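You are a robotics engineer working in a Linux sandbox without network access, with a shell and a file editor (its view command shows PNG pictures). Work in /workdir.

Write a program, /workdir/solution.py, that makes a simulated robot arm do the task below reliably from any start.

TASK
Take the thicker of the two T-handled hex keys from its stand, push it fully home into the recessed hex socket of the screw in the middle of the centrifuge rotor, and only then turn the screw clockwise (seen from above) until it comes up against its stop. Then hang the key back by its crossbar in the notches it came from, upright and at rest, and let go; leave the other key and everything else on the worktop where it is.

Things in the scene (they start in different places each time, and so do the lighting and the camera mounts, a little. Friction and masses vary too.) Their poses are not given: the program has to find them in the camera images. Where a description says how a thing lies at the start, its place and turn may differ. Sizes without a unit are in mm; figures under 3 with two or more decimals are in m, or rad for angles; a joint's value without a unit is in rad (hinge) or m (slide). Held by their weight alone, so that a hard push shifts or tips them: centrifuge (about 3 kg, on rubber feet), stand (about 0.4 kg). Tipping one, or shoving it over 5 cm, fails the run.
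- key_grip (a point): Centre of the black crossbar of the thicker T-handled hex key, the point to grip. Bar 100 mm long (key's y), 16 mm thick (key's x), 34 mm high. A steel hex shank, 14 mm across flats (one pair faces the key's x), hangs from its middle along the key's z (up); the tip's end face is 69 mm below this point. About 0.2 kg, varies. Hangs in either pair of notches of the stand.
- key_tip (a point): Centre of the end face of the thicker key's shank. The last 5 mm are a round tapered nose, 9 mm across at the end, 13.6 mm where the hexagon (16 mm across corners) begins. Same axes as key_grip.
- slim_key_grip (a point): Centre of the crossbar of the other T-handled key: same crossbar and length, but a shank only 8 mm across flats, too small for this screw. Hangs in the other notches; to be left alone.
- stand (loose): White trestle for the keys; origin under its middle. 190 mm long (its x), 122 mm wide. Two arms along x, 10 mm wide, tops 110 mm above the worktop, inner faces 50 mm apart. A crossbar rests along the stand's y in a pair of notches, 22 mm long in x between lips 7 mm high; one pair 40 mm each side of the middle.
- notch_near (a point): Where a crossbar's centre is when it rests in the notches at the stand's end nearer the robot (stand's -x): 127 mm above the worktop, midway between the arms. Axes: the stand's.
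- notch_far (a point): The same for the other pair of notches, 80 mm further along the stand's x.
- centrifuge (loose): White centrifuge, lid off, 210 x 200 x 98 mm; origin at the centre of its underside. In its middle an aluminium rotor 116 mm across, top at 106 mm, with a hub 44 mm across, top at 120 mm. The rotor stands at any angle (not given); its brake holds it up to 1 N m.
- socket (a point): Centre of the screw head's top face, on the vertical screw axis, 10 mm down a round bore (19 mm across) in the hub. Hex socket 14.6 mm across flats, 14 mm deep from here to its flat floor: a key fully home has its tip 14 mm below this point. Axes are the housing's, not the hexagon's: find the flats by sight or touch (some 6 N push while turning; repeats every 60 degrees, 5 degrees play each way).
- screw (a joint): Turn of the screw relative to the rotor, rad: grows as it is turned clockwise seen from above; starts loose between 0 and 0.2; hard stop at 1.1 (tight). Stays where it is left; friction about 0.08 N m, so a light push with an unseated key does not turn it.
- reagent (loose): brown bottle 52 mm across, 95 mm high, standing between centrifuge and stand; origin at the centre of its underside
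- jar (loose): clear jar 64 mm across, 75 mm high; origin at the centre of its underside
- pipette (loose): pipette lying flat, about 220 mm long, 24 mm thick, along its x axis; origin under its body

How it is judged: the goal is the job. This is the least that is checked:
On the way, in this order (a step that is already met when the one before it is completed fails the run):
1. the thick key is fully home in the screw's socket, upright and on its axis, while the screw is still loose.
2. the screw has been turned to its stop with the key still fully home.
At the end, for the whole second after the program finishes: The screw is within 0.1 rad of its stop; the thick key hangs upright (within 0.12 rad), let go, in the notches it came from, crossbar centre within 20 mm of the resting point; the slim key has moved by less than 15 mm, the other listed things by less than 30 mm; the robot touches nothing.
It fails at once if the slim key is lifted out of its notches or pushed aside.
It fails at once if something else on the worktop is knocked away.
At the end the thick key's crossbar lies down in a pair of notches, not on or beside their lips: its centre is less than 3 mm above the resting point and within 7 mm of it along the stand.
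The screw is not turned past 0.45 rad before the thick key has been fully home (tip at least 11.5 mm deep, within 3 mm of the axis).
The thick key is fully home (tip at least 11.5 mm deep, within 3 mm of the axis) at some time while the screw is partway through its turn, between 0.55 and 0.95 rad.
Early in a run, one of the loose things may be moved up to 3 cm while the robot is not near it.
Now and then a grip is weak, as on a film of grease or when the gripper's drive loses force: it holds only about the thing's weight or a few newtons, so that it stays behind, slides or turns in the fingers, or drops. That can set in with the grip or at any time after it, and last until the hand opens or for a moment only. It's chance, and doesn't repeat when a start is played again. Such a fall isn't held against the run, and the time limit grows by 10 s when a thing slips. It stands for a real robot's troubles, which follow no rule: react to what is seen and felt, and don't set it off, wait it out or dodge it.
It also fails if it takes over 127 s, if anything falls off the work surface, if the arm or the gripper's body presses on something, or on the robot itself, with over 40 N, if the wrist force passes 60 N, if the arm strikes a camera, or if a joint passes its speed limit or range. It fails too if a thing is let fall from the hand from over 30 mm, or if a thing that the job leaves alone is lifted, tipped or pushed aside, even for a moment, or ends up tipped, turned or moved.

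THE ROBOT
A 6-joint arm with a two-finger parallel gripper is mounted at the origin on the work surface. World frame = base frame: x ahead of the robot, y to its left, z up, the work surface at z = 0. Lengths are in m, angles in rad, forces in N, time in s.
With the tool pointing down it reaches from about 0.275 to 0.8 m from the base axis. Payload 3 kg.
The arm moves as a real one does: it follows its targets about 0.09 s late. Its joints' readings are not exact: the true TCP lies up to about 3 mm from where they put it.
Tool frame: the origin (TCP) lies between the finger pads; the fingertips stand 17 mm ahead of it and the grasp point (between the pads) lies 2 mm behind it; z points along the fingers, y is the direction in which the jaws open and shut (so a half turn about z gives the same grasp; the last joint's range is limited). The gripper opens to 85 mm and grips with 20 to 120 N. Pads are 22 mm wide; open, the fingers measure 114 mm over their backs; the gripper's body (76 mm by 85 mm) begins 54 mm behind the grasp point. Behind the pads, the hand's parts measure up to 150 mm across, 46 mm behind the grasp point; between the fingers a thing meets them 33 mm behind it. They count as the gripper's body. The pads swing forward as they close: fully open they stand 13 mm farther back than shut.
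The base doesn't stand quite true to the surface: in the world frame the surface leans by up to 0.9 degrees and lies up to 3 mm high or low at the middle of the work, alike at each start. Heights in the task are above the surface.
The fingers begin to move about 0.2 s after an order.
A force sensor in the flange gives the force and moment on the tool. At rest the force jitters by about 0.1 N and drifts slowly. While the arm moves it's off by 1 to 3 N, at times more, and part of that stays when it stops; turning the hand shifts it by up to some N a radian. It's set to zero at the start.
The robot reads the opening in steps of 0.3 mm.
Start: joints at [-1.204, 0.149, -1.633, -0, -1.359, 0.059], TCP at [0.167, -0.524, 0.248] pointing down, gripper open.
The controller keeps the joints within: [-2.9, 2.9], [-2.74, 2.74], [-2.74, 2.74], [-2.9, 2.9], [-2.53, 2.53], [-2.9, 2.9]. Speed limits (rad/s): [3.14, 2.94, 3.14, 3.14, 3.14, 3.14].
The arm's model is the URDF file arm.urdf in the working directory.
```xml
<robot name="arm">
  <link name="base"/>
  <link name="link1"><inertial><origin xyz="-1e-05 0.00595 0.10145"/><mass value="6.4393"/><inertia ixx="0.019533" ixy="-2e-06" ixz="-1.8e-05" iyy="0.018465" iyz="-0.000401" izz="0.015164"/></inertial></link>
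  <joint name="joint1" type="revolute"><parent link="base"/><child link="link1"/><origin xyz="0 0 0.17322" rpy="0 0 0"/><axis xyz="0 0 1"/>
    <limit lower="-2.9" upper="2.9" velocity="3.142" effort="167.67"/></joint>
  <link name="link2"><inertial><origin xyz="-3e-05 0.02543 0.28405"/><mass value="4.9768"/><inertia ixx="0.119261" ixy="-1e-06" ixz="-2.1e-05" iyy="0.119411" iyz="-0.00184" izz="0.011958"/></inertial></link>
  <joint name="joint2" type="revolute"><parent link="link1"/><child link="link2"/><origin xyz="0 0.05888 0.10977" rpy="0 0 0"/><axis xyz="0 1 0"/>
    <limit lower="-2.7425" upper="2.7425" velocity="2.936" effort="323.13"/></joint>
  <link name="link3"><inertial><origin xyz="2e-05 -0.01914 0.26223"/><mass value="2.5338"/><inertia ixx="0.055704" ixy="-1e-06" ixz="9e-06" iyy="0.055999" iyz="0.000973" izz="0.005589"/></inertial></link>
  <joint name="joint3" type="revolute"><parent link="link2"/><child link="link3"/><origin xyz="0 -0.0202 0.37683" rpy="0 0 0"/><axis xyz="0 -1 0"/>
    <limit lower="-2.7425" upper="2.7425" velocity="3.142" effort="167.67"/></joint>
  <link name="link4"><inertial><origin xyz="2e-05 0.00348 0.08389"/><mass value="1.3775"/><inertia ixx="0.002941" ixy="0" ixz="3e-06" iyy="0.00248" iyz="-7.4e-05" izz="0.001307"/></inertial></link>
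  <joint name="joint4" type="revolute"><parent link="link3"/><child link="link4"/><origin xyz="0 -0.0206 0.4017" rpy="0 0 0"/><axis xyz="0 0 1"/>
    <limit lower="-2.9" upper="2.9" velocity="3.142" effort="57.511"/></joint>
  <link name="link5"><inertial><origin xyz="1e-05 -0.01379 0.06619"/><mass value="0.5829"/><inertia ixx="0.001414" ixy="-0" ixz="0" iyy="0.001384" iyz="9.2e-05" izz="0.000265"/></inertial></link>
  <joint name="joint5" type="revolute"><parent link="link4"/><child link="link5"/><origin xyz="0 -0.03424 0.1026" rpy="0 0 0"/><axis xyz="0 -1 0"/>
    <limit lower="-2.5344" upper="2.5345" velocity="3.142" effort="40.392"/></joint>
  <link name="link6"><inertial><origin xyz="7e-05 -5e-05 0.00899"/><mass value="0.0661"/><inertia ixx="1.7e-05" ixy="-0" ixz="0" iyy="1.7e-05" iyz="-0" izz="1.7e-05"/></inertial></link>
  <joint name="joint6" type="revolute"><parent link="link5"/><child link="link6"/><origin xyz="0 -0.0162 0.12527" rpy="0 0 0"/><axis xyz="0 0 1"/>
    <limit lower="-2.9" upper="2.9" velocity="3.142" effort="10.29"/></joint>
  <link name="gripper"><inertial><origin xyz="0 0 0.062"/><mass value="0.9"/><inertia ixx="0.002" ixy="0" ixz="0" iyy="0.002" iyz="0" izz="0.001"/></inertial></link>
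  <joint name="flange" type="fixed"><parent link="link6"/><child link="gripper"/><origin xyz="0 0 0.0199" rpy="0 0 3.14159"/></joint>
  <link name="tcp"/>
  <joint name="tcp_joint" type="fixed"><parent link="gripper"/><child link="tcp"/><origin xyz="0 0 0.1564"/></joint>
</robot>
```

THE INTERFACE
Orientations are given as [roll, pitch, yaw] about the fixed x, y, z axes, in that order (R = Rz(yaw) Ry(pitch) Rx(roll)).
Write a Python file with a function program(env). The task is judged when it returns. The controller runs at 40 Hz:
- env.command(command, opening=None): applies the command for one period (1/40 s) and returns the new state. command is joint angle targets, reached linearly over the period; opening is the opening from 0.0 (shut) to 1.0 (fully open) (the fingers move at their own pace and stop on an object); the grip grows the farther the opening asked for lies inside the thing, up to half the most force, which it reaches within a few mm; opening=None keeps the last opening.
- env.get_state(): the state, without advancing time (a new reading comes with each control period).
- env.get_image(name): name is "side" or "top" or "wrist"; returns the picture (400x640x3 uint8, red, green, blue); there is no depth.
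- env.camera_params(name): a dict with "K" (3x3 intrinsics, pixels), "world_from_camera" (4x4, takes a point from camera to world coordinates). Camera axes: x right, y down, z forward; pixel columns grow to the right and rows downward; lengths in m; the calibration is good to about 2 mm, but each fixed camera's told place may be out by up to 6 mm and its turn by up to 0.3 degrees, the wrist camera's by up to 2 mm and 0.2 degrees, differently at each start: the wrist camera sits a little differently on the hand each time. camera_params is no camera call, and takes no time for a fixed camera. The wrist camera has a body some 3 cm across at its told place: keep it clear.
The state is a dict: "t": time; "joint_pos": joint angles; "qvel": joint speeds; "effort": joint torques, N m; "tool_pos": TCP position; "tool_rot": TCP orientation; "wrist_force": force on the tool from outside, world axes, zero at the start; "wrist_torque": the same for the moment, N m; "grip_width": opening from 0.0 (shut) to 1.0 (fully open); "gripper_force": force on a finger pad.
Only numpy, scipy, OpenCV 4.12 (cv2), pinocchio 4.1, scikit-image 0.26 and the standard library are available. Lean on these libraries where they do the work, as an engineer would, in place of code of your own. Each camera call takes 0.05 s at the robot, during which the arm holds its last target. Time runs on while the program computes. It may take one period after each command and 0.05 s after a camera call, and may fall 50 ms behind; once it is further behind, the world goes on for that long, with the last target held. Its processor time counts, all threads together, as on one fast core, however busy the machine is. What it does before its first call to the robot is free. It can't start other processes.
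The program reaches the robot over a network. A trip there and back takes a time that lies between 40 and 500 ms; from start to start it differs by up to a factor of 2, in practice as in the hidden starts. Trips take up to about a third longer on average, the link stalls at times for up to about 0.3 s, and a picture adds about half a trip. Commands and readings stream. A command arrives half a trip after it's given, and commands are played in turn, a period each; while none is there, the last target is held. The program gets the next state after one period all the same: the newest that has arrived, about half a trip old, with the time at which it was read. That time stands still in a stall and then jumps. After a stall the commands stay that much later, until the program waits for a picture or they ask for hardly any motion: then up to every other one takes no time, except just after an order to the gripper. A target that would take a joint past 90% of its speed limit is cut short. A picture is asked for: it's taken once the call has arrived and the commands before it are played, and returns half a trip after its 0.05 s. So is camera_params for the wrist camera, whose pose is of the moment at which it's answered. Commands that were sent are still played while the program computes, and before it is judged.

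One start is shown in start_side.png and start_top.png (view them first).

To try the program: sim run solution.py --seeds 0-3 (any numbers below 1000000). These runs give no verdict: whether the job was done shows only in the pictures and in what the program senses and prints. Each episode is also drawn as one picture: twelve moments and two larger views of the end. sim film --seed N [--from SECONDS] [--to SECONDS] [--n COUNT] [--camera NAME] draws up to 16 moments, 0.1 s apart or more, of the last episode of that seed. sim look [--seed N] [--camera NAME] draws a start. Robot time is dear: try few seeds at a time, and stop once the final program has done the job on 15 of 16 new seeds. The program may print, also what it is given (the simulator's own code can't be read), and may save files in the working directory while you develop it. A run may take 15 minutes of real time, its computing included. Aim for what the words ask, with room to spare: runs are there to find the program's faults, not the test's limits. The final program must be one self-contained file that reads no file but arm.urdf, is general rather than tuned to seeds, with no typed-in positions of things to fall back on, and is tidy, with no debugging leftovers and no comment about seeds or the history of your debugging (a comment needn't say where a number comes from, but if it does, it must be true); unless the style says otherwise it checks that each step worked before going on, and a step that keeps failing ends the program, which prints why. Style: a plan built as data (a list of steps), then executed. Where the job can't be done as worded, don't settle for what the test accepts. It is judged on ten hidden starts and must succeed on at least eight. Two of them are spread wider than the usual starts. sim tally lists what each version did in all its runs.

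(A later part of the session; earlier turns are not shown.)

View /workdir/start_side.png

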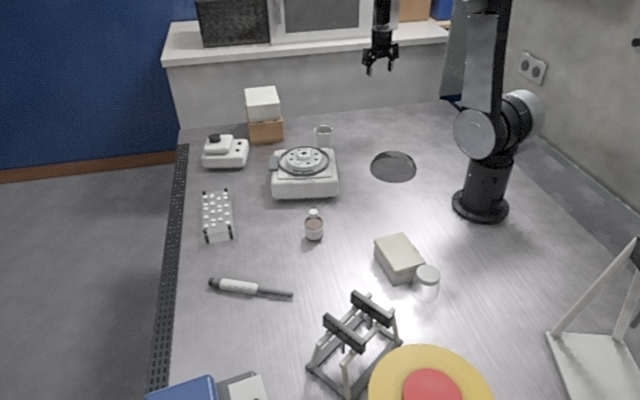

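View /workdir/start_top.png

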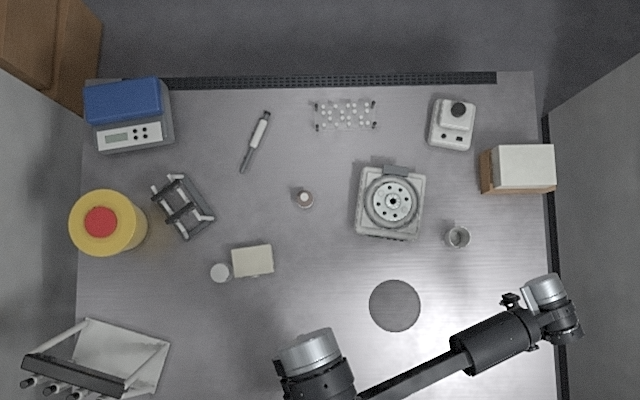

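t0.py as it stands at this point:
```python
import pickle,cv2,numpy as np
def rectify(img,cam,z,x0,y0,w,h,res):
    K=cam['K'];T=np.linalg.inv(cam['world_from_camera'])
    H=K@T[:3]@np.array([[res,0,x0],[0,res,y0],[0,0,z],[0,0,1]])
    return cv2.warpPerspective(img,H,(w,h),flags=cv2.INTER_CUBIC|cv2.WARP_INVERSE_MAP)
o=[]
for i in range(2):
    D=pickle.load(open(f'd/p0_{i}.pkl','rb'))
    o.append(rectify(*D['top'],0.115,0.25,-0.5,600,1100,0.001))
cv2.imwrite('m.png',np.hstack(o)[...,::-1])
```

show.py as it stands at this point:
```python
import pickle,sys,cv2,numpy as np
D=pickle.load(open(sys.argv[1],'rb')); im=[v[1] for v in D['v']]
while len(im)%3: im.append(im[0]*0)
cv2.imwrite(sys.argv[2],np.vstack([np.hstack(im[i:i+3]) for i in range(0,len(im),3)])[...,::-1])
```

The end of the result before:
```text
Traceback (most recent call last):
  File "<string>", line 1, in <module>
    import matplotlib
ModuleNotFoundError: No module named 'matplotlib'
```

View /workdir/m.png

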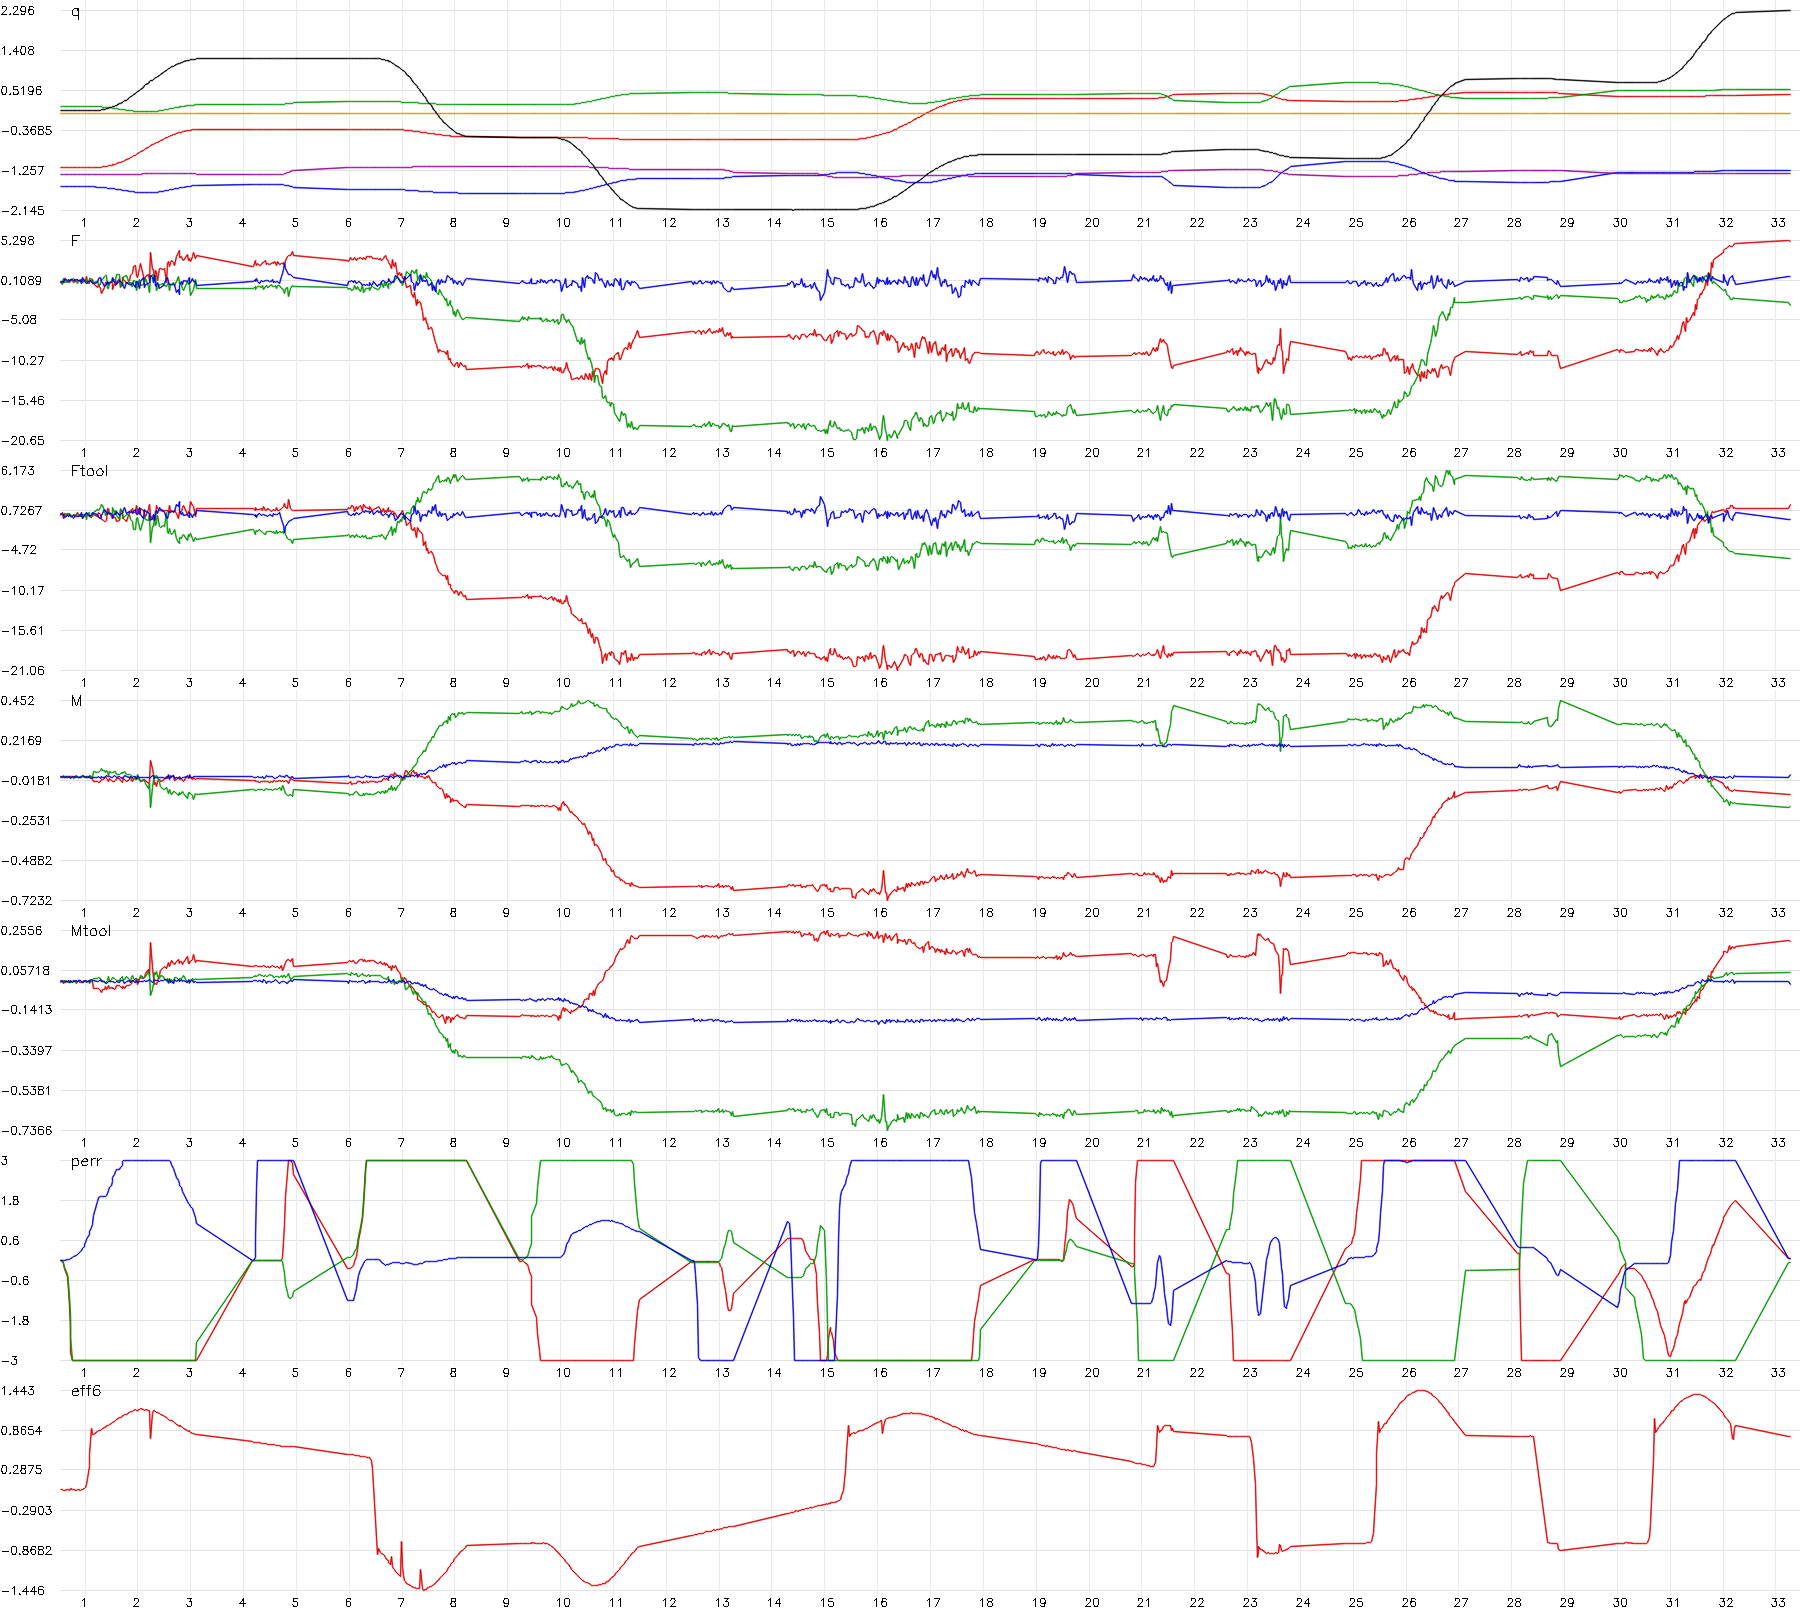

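```bash
cd /workdir; cat > t4.py <<'E'
import pickle,cv2,numpy as np,glob
from t0 import rectify
from scipy.optimize import least_squares
np.set_printoptions(precision=2,suppress=True)
out=[]
for k in ['505','523']:
    D=pickle.load(open(f'd/p1_{k}.pkl','rb'))
    for i in [0,3,4]:
        _,im,cam,s,q=D['v'][i]; c=D['c']
        r=rectify(im,cam,.106,c[0]-.08,c[1]-.08,640,640,.00025); out.append(r)
        g=cv2.GaussianBlur(r.mean(2),(0,0),2); m=(g<.6*np.median(g[200:440,200:440])).astype(np.uint8)
        n,l,st,ce=cv2.connectedComponentsWithStats(m); d=2*np.sqrt(st[:,4]/np.pi)/4
        ok=(d>9)&(d<24)&(abs(st[:,2]-st[:,3])<6); H=ce[ok&(d<16)]/4
        print(k,i,d[ok],ce[ok&(d>16)]/4)
        if len(H)>=3:
            f=least_squares(lambda p:np.hypot(*(H-p[:2]).T)-p[2],[80,80,40]); print('   ',f.x,np.degrees(np.arctan2(*(H-f.x[:2]).T[::-1])))
cv2.imwrite('m.png',np.vstack([np.hstack(out[:3]),np.hstack(out[3:])])[...,::-1])
out=[]
for k in ['505','523']:
    D=pickle.load(open(f'd/p1_{k}.pkl','rb'))
    for i in [6,10]:
        _,im,cam,s,q=D['v'][i]; c=D['st'][0]
        out.append(rectify(im,cam,.11 if i==6 else .144,c[0]-.11,c[1]-.1,880,800,.00025))
cv2.imwrite('m0.png',np.vstack([np.hstack(out[:2]),np.hstack(out[2:])])[...,::-1])
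E
python t4.py
```

View /workdir/m.png

View /workdir/m0.png

```text
505 0 [19.57 11.44 12.26 11.35 11.46] [[112.83  62.13]]
    [111.72  63.06  42.33] [-176.87    2.91  138.06   92.95]
505 3 [11.84 11.62 19.64 11.58 11.2  11.05] [[109.93  59.1 ]]
    [107.59  60.67  41.94] [ -87.02  -42.18 -176.71    2.69  138.13]
505 4 [11.44 11.31 19.52 11.63 11.38 11.15 11.06] [[109.53  59.23]]
    [107.8   60.42  42.38] [ -87.02  -42.05 -176.79    2.78  138.12   92.93]
523 0 [11.99 19.62 11.96 12.33 11.95] [[79.67 81.28]]
    [80.13 81.24 42.  ] [-40.73 139.6   49.45  94.52]
523 3 [11.74 11.71 12.14 19.86 11.93 12.3 ] [[82.5 60.8]]
    [81.93 62.08 41.44] [ -85.46 -130.35  -40.66  139.59   49.16]
523 4 [11.57 11.58 12.16 19.75 12.01 12.4  11.95] [[82.52 60.61]]
    [82.2  61.57 41.98] [ -85.46 -130.42  -40.62  139.55   49.25   94.33]
```

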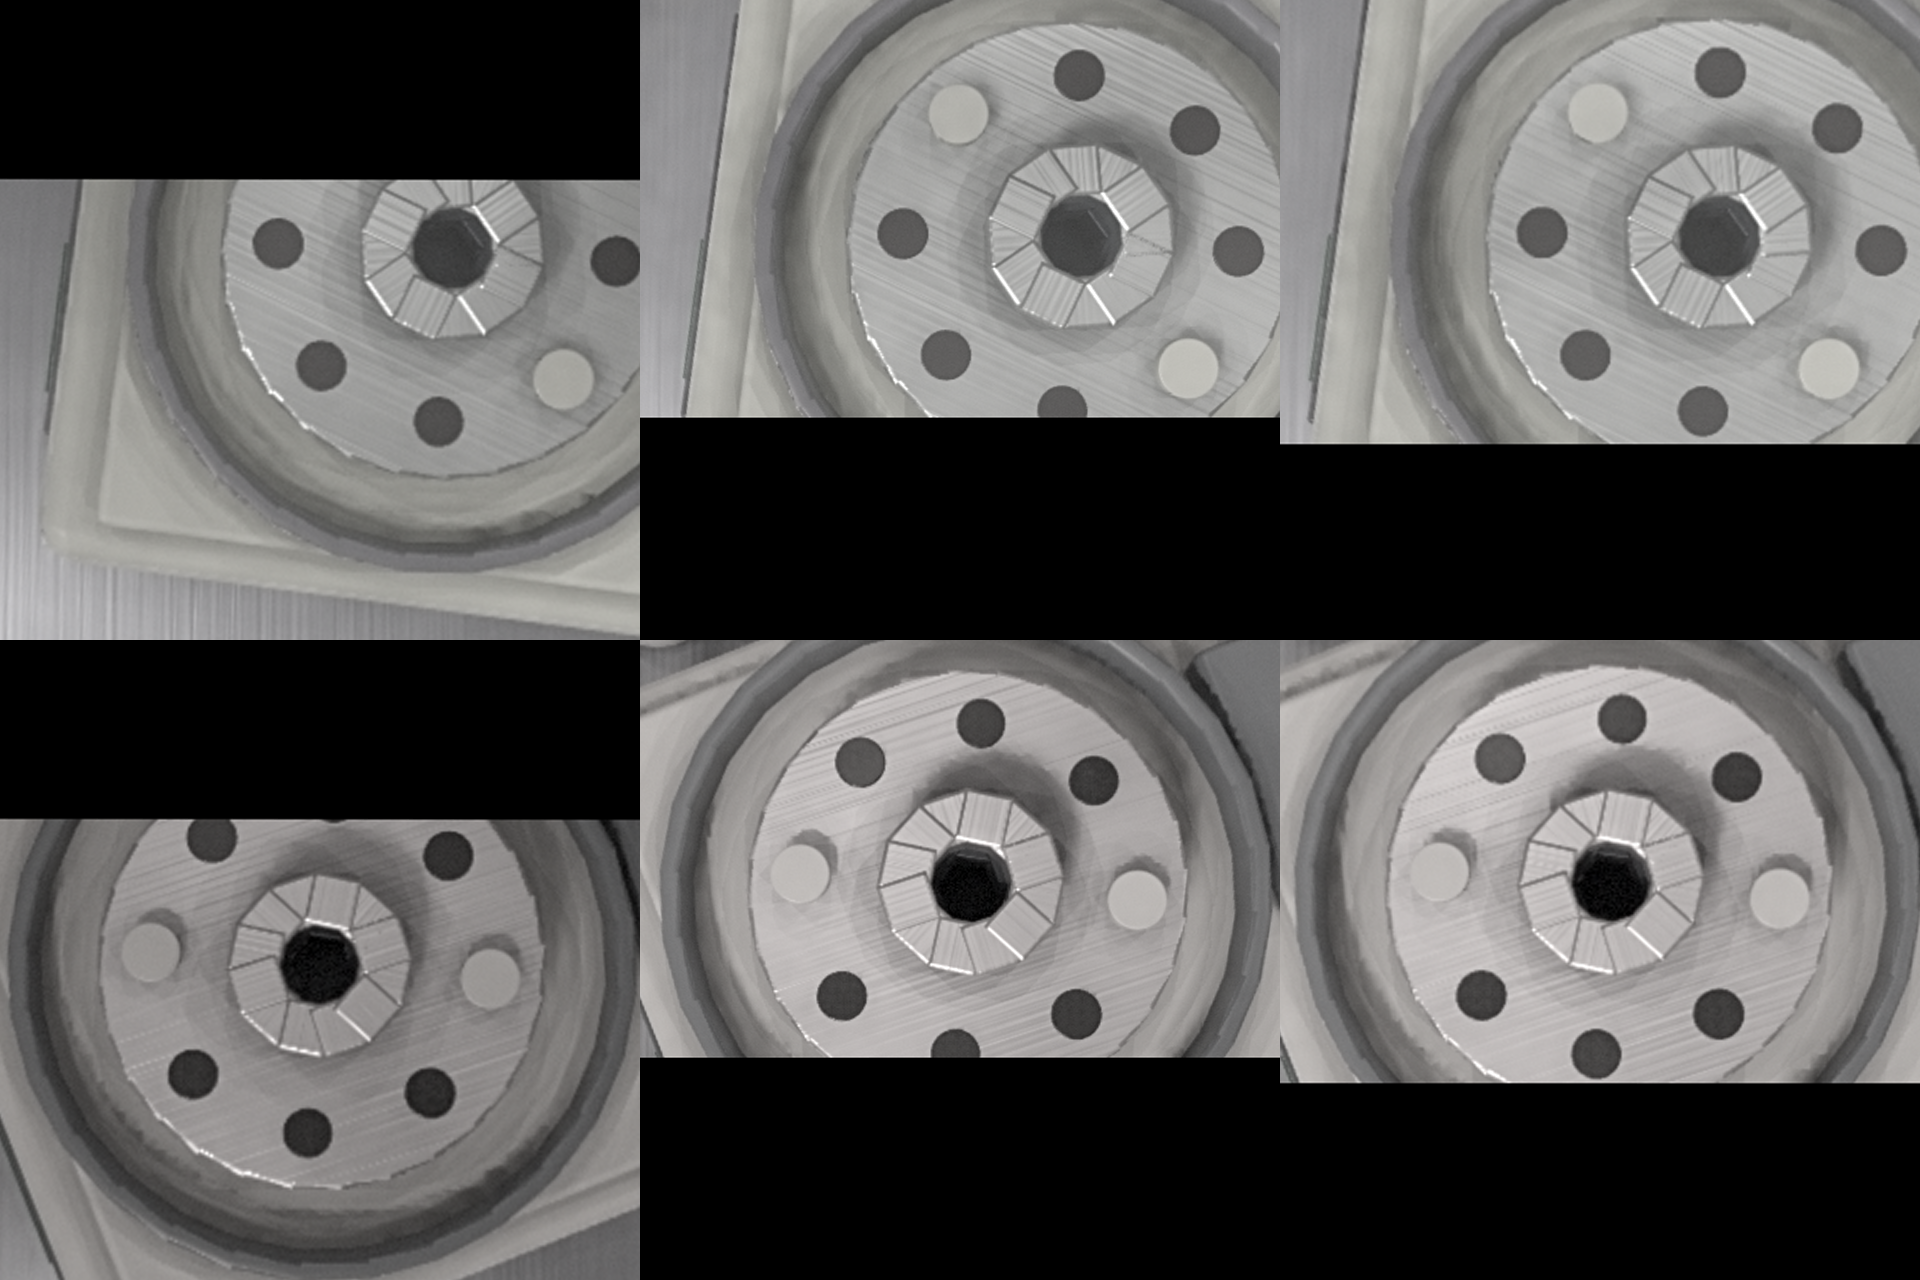

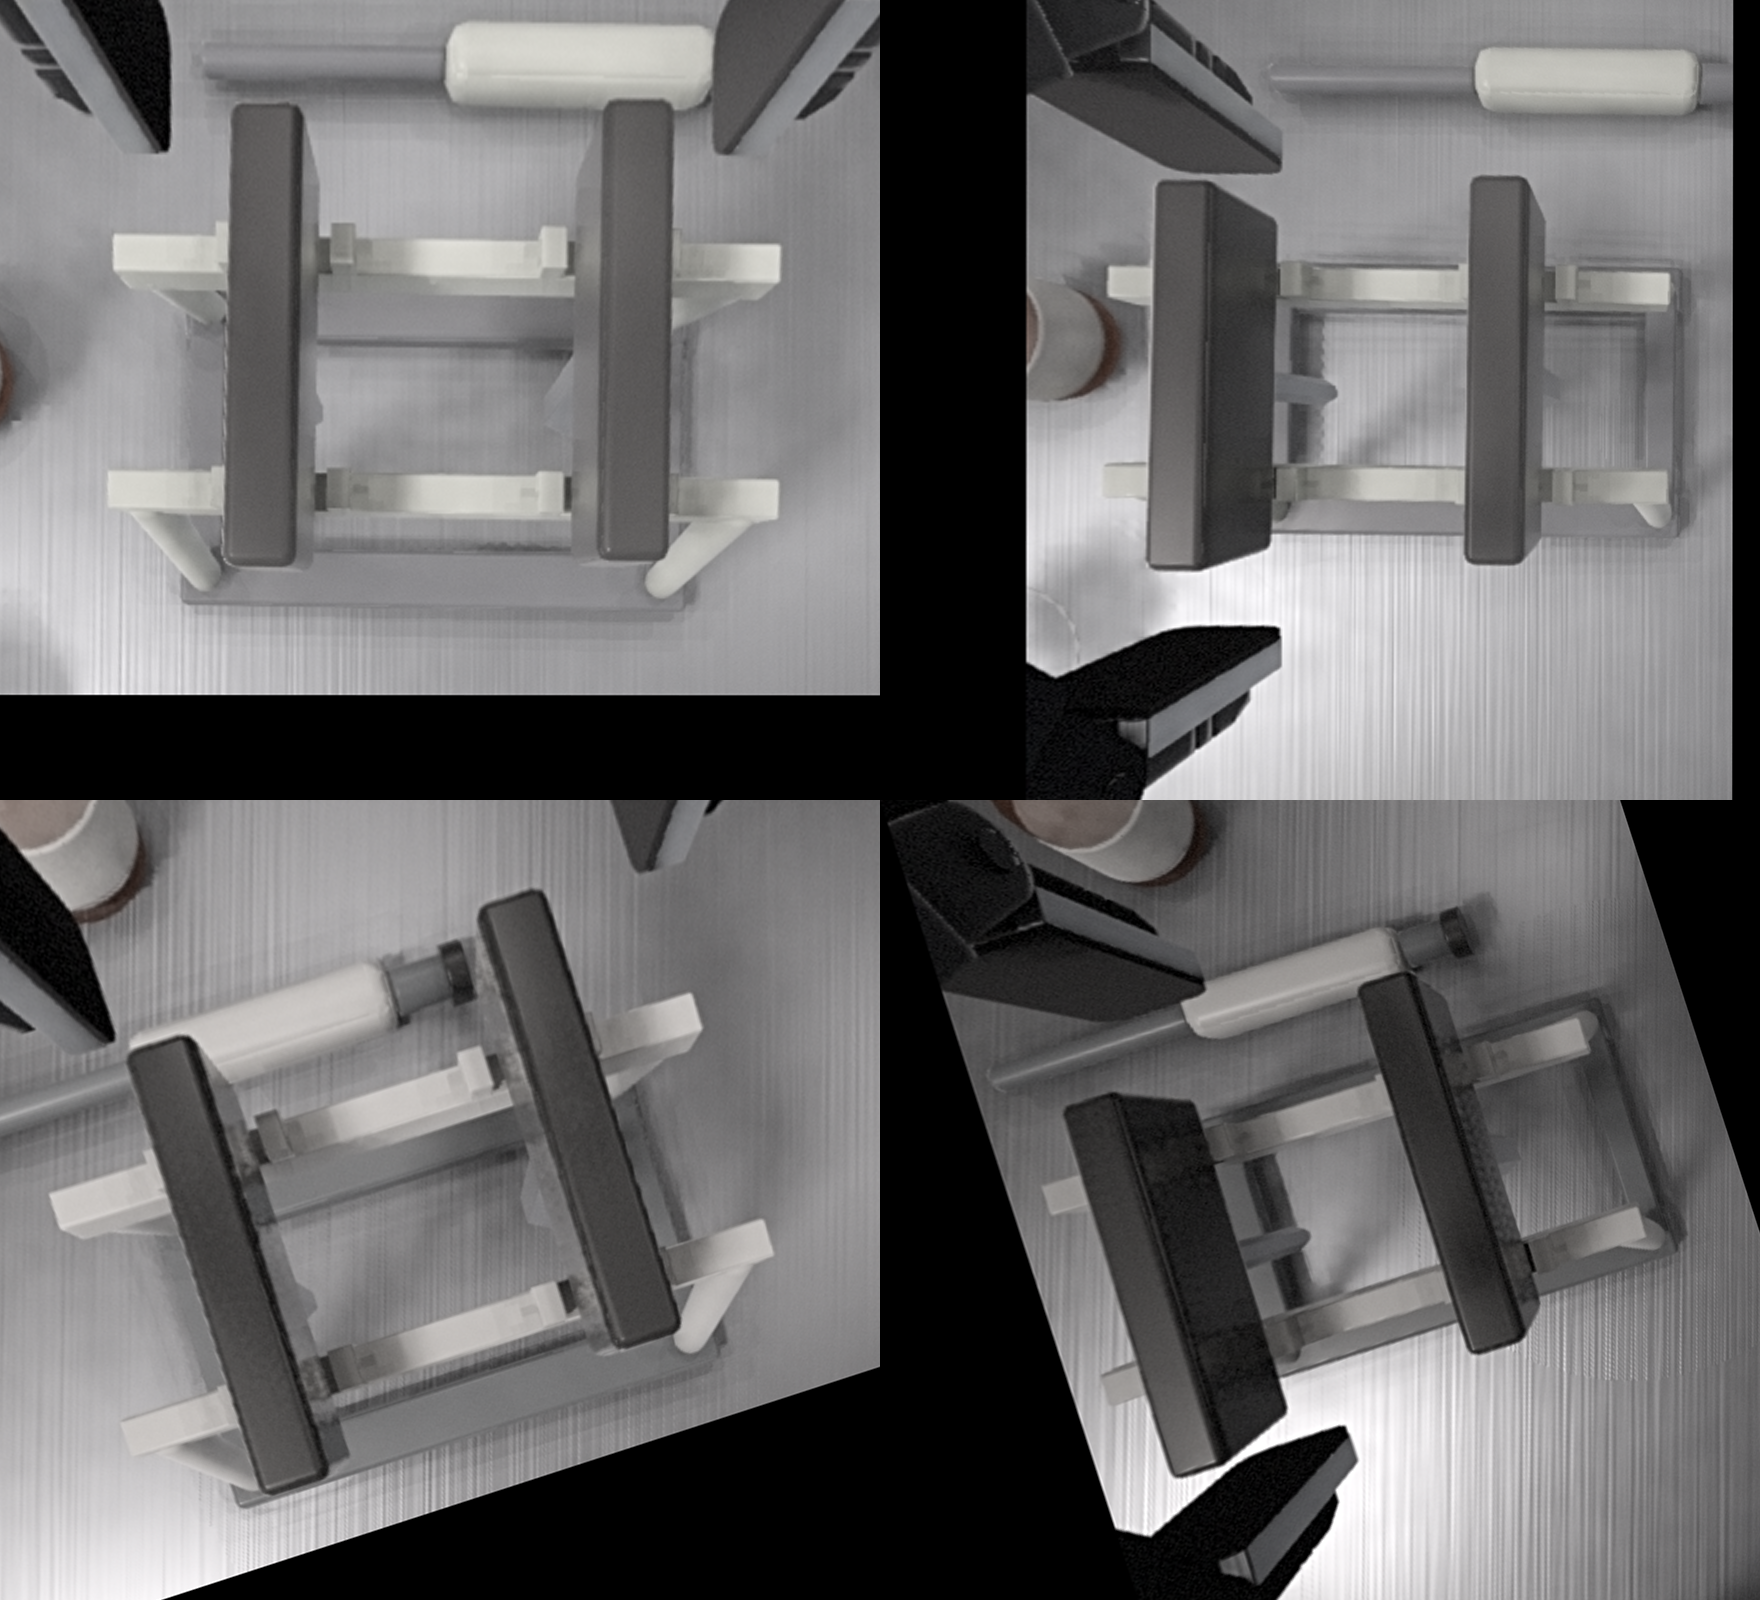

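```bash
cd /workdir; sed '/^def program/,$d' p1.py > p2.py; cat >> p2.py <<'E'
def program(env):
    a=Arm(env); D={'v':[]}; hand=env.camera_params('wrist'); X=np.linalg.inv(a.fk(a.q))@hand['world_from_camera']
    a.move([.4,-.45,.25],-1.2); a.hold(3)
    D['top']=top=(env.get_image('top'),env.camera_params('top'))
    c=rotor(*top)[0]; D['c']=c
    def look(tag):
        a.hold(.2); im=env.get_image('wrist'); s=env.get_state(); D['v'].append((tag,im,dict(K=hand['K'],world_from_camera=a.fk(np.array(s['joint_pos']))@X),s,a.q.copy()))
    for y,z,u,v in [(-1.57,.17,.05,0),(-1.57,.17,.05,.08),(-1.57,.17,.05,-.08),(-1.57,.17,0,0),(-1.57,.22,.05,0),(-1.57,.28,.04,.14),(0,.17,.05,0),(1.57,.17,.05,0),(1.57,.17,.02,.08),(1.57,.28,.03,0)]:
        a.move([c[0]-u*np.cos(y)+v*np.sin(y),c[1]-u*np.sin(y)-v*np.cos(y),z],y); look('c')
    D['log']=a.log
    pickle.dump(D,open('d/p2_%d.pkl'%int(c[0]*1000),'wb'))
E
sim run p2.py --seeds 2-3; ls d
cat > t5.py <<'E'
import pickle,cv2,numpy as np,glob
from scipy.optimize import least_squares
from scipy.spatial.transform import Rotation as R
np.set_printoptions(precision=3,suppress=True,linewidth=150)
for f in glob.glob('d/p2_*'):
    D=pickle.load(open(f,'rb')); obs=[]; K=D['v'][0][2]['K']
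    for i,(_,im,cam,s,q) in enumerate(D['v']):
        T=cam['world_from_camera']; g=cv2.GaussianBlur(im.mean(2),(0,0),.7); m=(g<.68*cv2.medianBlur(g.astype(np.uint8),81)).astype(np.uint8)
        for c in cv2.findContours(m,cv2.RETR_LIST,cv2.CHAIN_APPROX_NONE)[0]:
            if len(c)<30: continue
            (x,y),(w,h),_=cv2.fitEllipse(c); M=cv2.moments(c)
            if abs(M['m00']/(np.pi*w*h/4)-1)>.02 or w/h<.8 or c.min()<1 or c[...,0].max()>638: continue
            d=T[:3,:3]@np.linalg.solve(K,[x,y,1]); l=(.106-T[2,3])/d[2]; P=T[:3,3]+l*d; dia=h*l/K[0,0]
            r=np.linalg.norm(P[:2]-D['c'])
            if r<.06 and .009<dia<.023: obs.append((i,T,x,y,P,dia>.016))
    c=np.median([o[4] for o in obs if o[5]],0); an=np.array([np.arctan2(*(o[4]-c)[1::-1]) for o in obs]); b=np.array([o[5] for o in obs])
    th=np.angle(np.exp(8j*an[~b]).sum())/8; k=np.round((an-th)/(np.pi/4))
    def res(p,k2):
        r=[]
        for o,kk in zip(obs,k):
            a=p[3]+kk*np.pi/4; P=p[:3]+(R.from_rotvec([*p[13:15],0]).apply([0,0,p[12]] if o[5] else [p[4]*np.cos(a),p[4]*np.sin(a),0]))
            pc=R.from_rotvec(p[8:11]).apply(o[1][:3,:3].T@(P-o[1][:3,3]))+p[5:8]; u=pc[:2]/pc[2]; u=u*(1+p[11]*u@u+k2*p[15]*(u@u)**2)
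            r+=list(u*K[0,0]+K[:2,2]-o[2:4])
        return np.r_[r,p[5:8]/.002*.3,p[8:11]/.003*.3,p[13:15]/.02*.3,p[15]*.01]
    for k2 in (0,1):
        s=least_squares(res,np.r_[c,th,.042,np.zeros(7),.014,0,0,0],loss='soft_l1',f_scale=.5,x_scale='jac',args=(k2,)); p=s.x
        print(f,len(obs),'c',p[:3]*1e3,'R',p[4]*1e3,'t',p[5:8]*1e3,'r',np.degrees(p[8:11]),'k',p[11],p[15],'hub',p[12]*1e3,np.degrees(p[13:15]),'rms',np.median(abs(s.fun)))
    e=s.fun[:2*len(obs)].reshape(-1,2); I=np.array([o[0] for o in obs]); print(np.array([e[I==i].mean(0) for i in set(I)]).T)
E
python t5.py
```

```text
seed 2: ran (23.81 s)
  peaks (forces smoothed over 0.04 s; joint_speed as a share of its limit): {'wrist_N': 2.03, 'joint_speed': 0.48}
seed 3: ran (21.52 s)
  peaks (forces smoothed over 0.04 s; joint_speed as a share of its limit): {'wrist_N': 2.04, 'joint_speed': 0.48}
seed 2 drawn, picture: /workdir/pics/film_6_2.png
seed 3 drawn, picture: /workdir/pics/film_6_3.png
2 run
p0_0.pkl
p0_1.pkl
p1_505.pkl
p1_523.pkl
p2_529.pkl
p2_532.pkl
Traceback (most recent call last):
  File "/workdir/t5.py", line 12, in <module>
    if abs(M['m00']/(np.pi*w*h/4)-1)>.02 or w/h<.8 or c.min()<1 or c[...,0].max()>638: continue
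           ~~~~~~~~^^~~~~~~~~~~~~
ZeroDivisionError: float division by zero
```

```bash
cd /workdir; sed -i 's/if abs(M\[/if w<3 or abs(M[/' t5.py; python t5.py
```

```text
d/p2_529.pkl 59 c [ 548.932 -302.124   94.746] R 43.233801594397484 t [ 0.194 -0.14  -2.727] r [-0.473 -0.325  0.601] k 0.014445411231998027 0.0 hub 13.447587674667476 [0.28  0.565] rms 0.44487311925436757
d/p2_529.pkl 59 c [ 548.933 -302.125   94.519] R 43.23753532246085 t [ 0.144 -0.099 -2.779] r [-0.478 -0.312  0.6  ] k 0.02173568262000489 -0.012027471565166281 hub 13.42917410627236 [0.276 0.519] rms 0.4620693284712729
[[-0.295  0.775 -0.27  -0.94  -0.154  0.19   2.047  0.685 -1.289 -0.081]
 [ 0.234 -0.324 -1.562  1.09   0.035 -0.034  4.379 -0.879  0.324 -0.104]]
d/p2_532.pkl 68 c [ 540.519 -255.223   93.178] R 43.273237204834324 t [ 0.275  1.453 -3.179] r [-0.487 -0.232  1.013] k 0.016051245090207018 0.0 hub 13.557202726450036 [0.316 0.201] rms 0.4652641530207404
d/p2_532.pkl 68 c [ 540.522 -255.223   93.48 ] R 43.266548000853675 t [ 0.346  1.396 -3.128] r [-0.48  -0.248  1.013] k 0.002326886059064419 0.028425382800163393 hub 13.619023577589402 [0.347 0.243] rms 0.46077571302760134
[[-0.148  0.523 -0.22  -1.084 -0.386  0.225  3.634  1.066 -1.235  0.13 ]
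 [-0.094 -0.24  -1.889  1.036  0.4    0.041  3.754 -0.574  0.177 -0.451]]
```

```bash
cd /workdir; python - <<'E'
import pickle,numpy as np
np.set_printoptions(precision=2,suppress=True,linewidth=150)
for f in ['529','532']:
    D=pickle.load(open(f'd/p2_{f}.pkl','rb')); T=np.array([l[3]['t'] for l in D['log']])
    for v in D['v']: print(round(v[3]['t'],2),(v[3]['joint_pos']-v[4])*1e3,v[3]['qvel']*1e3, v[4], T[T<=v[3]['t']][-1].round(2),T[T>v[3]['t']][:1])
E
python show.py d/p2_529.pkl m.png
```

View /workdir/m.png

```text
6.55 [ 0.59 -0.48  0.8   0.07 -0.89  0.12] [ 0.73 -0.67 -4.94  2.46  1.4  -2.03] [-0.39  0.3  -1.62 -0.   -1.22  1.18] 6.14 [6.58]
7.71 [ 1.25  3.84 -2.32  0.08  0.26  0.58] [-9.79 -3.08  0.37 -1.99 -0.41 -2.52] [-0.45  0.12 -1.83 -0.   -1.19  1.12] 7.25 [7.72]
9.07 [-2.05 -3.41  1.55  0.08  1.47 -0.6 ] [16.7   1.63  0.37  1.73 -7.02  2.32] [-0.34  0.48 -1.38 -0.   -1.28  1.23] 8.71 [9.1]
10.14 [ 2.71  3.61  0.11  0.08 -1.42  0.51] [-9.76 -2.89 -4.62 -0.07  3.32 -2.32] [-0.46  0.36 -1.55 -0.   -1.24  1.11] 9.78 [10.17]
11.28 [-0.91 -4.07 -0.01  0.08  0.59 -0.19] [ 1.72 -0.04  0.15 -3.56 -2.41  0.7 ] [-0.39  0.26 -1.56 -0.   -1.32  1.18] 10.84 [11.3]
12.58 [ 2.1   2.74 -0.72  0.09  0.36  0.58] [-11.12  -0.09  -1.1   -0.07  -0.93  -0.06] [-0.52 -0.08 -1.81 -0.   -1.42  1.05] 12.19 [12.62]
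15.26 [-0.05 -0.34 -0.3   0.08 -0.42 -0.12] [ 1.26  5.15  0.14  1.03 -0.65  1.27] [-0.5   0.25 -1.68 -0.   -1.21 -0.5 ] 14.72 [15.28]
17.79 [ 0.48  0.13 -0.05  0.07  0.86 -0.11] [-8.18 -0.03  2.3  -0.29 -4.89 -1.27] [-0.53  0.42 -1.46  0.   -1.26 -2.1 ] 17.4 [17.82]
18.87 [-2.42  3.22  1.91  0.08 -0.01 -0.5 ] [13.61 -2.43  0.62 -3.15  0.47  4.16] [-0.44  0.56 -1.27  0.   -1.31 -2.01] 18.46 [18.89]
20.12 [ 1.65 -3.61  0.15  0.08  0.48  0.5 ] [-9.66 -0.2  -0.47  0.63  0.21 -1.95] [-0.51  0.33 -1.36  0.   -1.46 -2.08] 19.73 []
7.1 [ 0.18 -0.38  0.6   0.07 -0.73  0.13] [-0.53  0.9  -6.1   0.24  4.88 -2.1 ] [-0.33  0.27 -1.66 -0.   -1.22  1.24] 6.53 [7.12]
8.42 [ 0.96  3.32 -2.38  0.08  0.32  0.47] [-7.92  1.11  1.36 -0.71 -0.62 -1.08] [-0.38  0.08 -1.87 -0.   -1.19  1.19] 7.82 [8.44]
9.93 [-2.06 -3.31  1.81  0.08  1.45 -0.66] [14.52 -0.99 -0.04 -0.8  -9.72  4.52] [-0.29  0.46 -1.42 -0.   -1.27  1.28] 9.36 [9.96]
11.19 [ 2.13  2.94 -0.52  0.08 -1.15  0.48] [-11.16 -18.1   -1.55  -1.39   7.    -2.42] [-0.41  0.32 -1.59 -0.   -1.23  1.16] 10.64 [11.22]
12.51 [-0.73 -3.91  0.02  0.08  0.42 -0.12] [ 3.81 -0.29  1.99  0.19 -0.33  0.46] [-0.33  0.23 -1.6  -0.   -1.31  1.24] 11.92 [12.53]
14.07 [ 1.13  2.47 -0.9   0.08  0.33  0.4 ] [-8.97  1.69  0.88 -0.6  -1.95 -3.17] [-0.45 -0.13 -1.85 -0.   -1.42  1.12] 14.08 [14.08]
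16.79 [-0.96 -0.62 -0.39  0.09 -0.7  -0.11] [ 9.82  3.68  1.5  -1.34  3.81 -0.36] [-0.44  0.21 -1.73 -0.   -1.21 -0.44] 16.79 [16.95]
19.63 [ 0.03  0.14 -0.03  0.09  0.46 -0.11] [-0.49 -0.24 -0.47  0.38 -1.33  2.61] [-0.48  0.38 -1.52  0.   -1.24 -2.05] 18.95 [19.66]
20.88 [-2.41  3.46  2.45  0.08 -0.01 -0.49] [12.9   0.04 -2.93 -3.54 -1.4   1.55] [-0.39  0.53 -1.32  0.   -1.29 -1.96] 20.32 [20.92]
22.35 [ 0.84 -3.67 -0.21  0.08  0.49  0.38] [-6.9  12.94 -4.76  0.56  1.61 -0.21] [-0.45  0.29 -1.41  0.   -1.45 -2.02] 21.73 []
```

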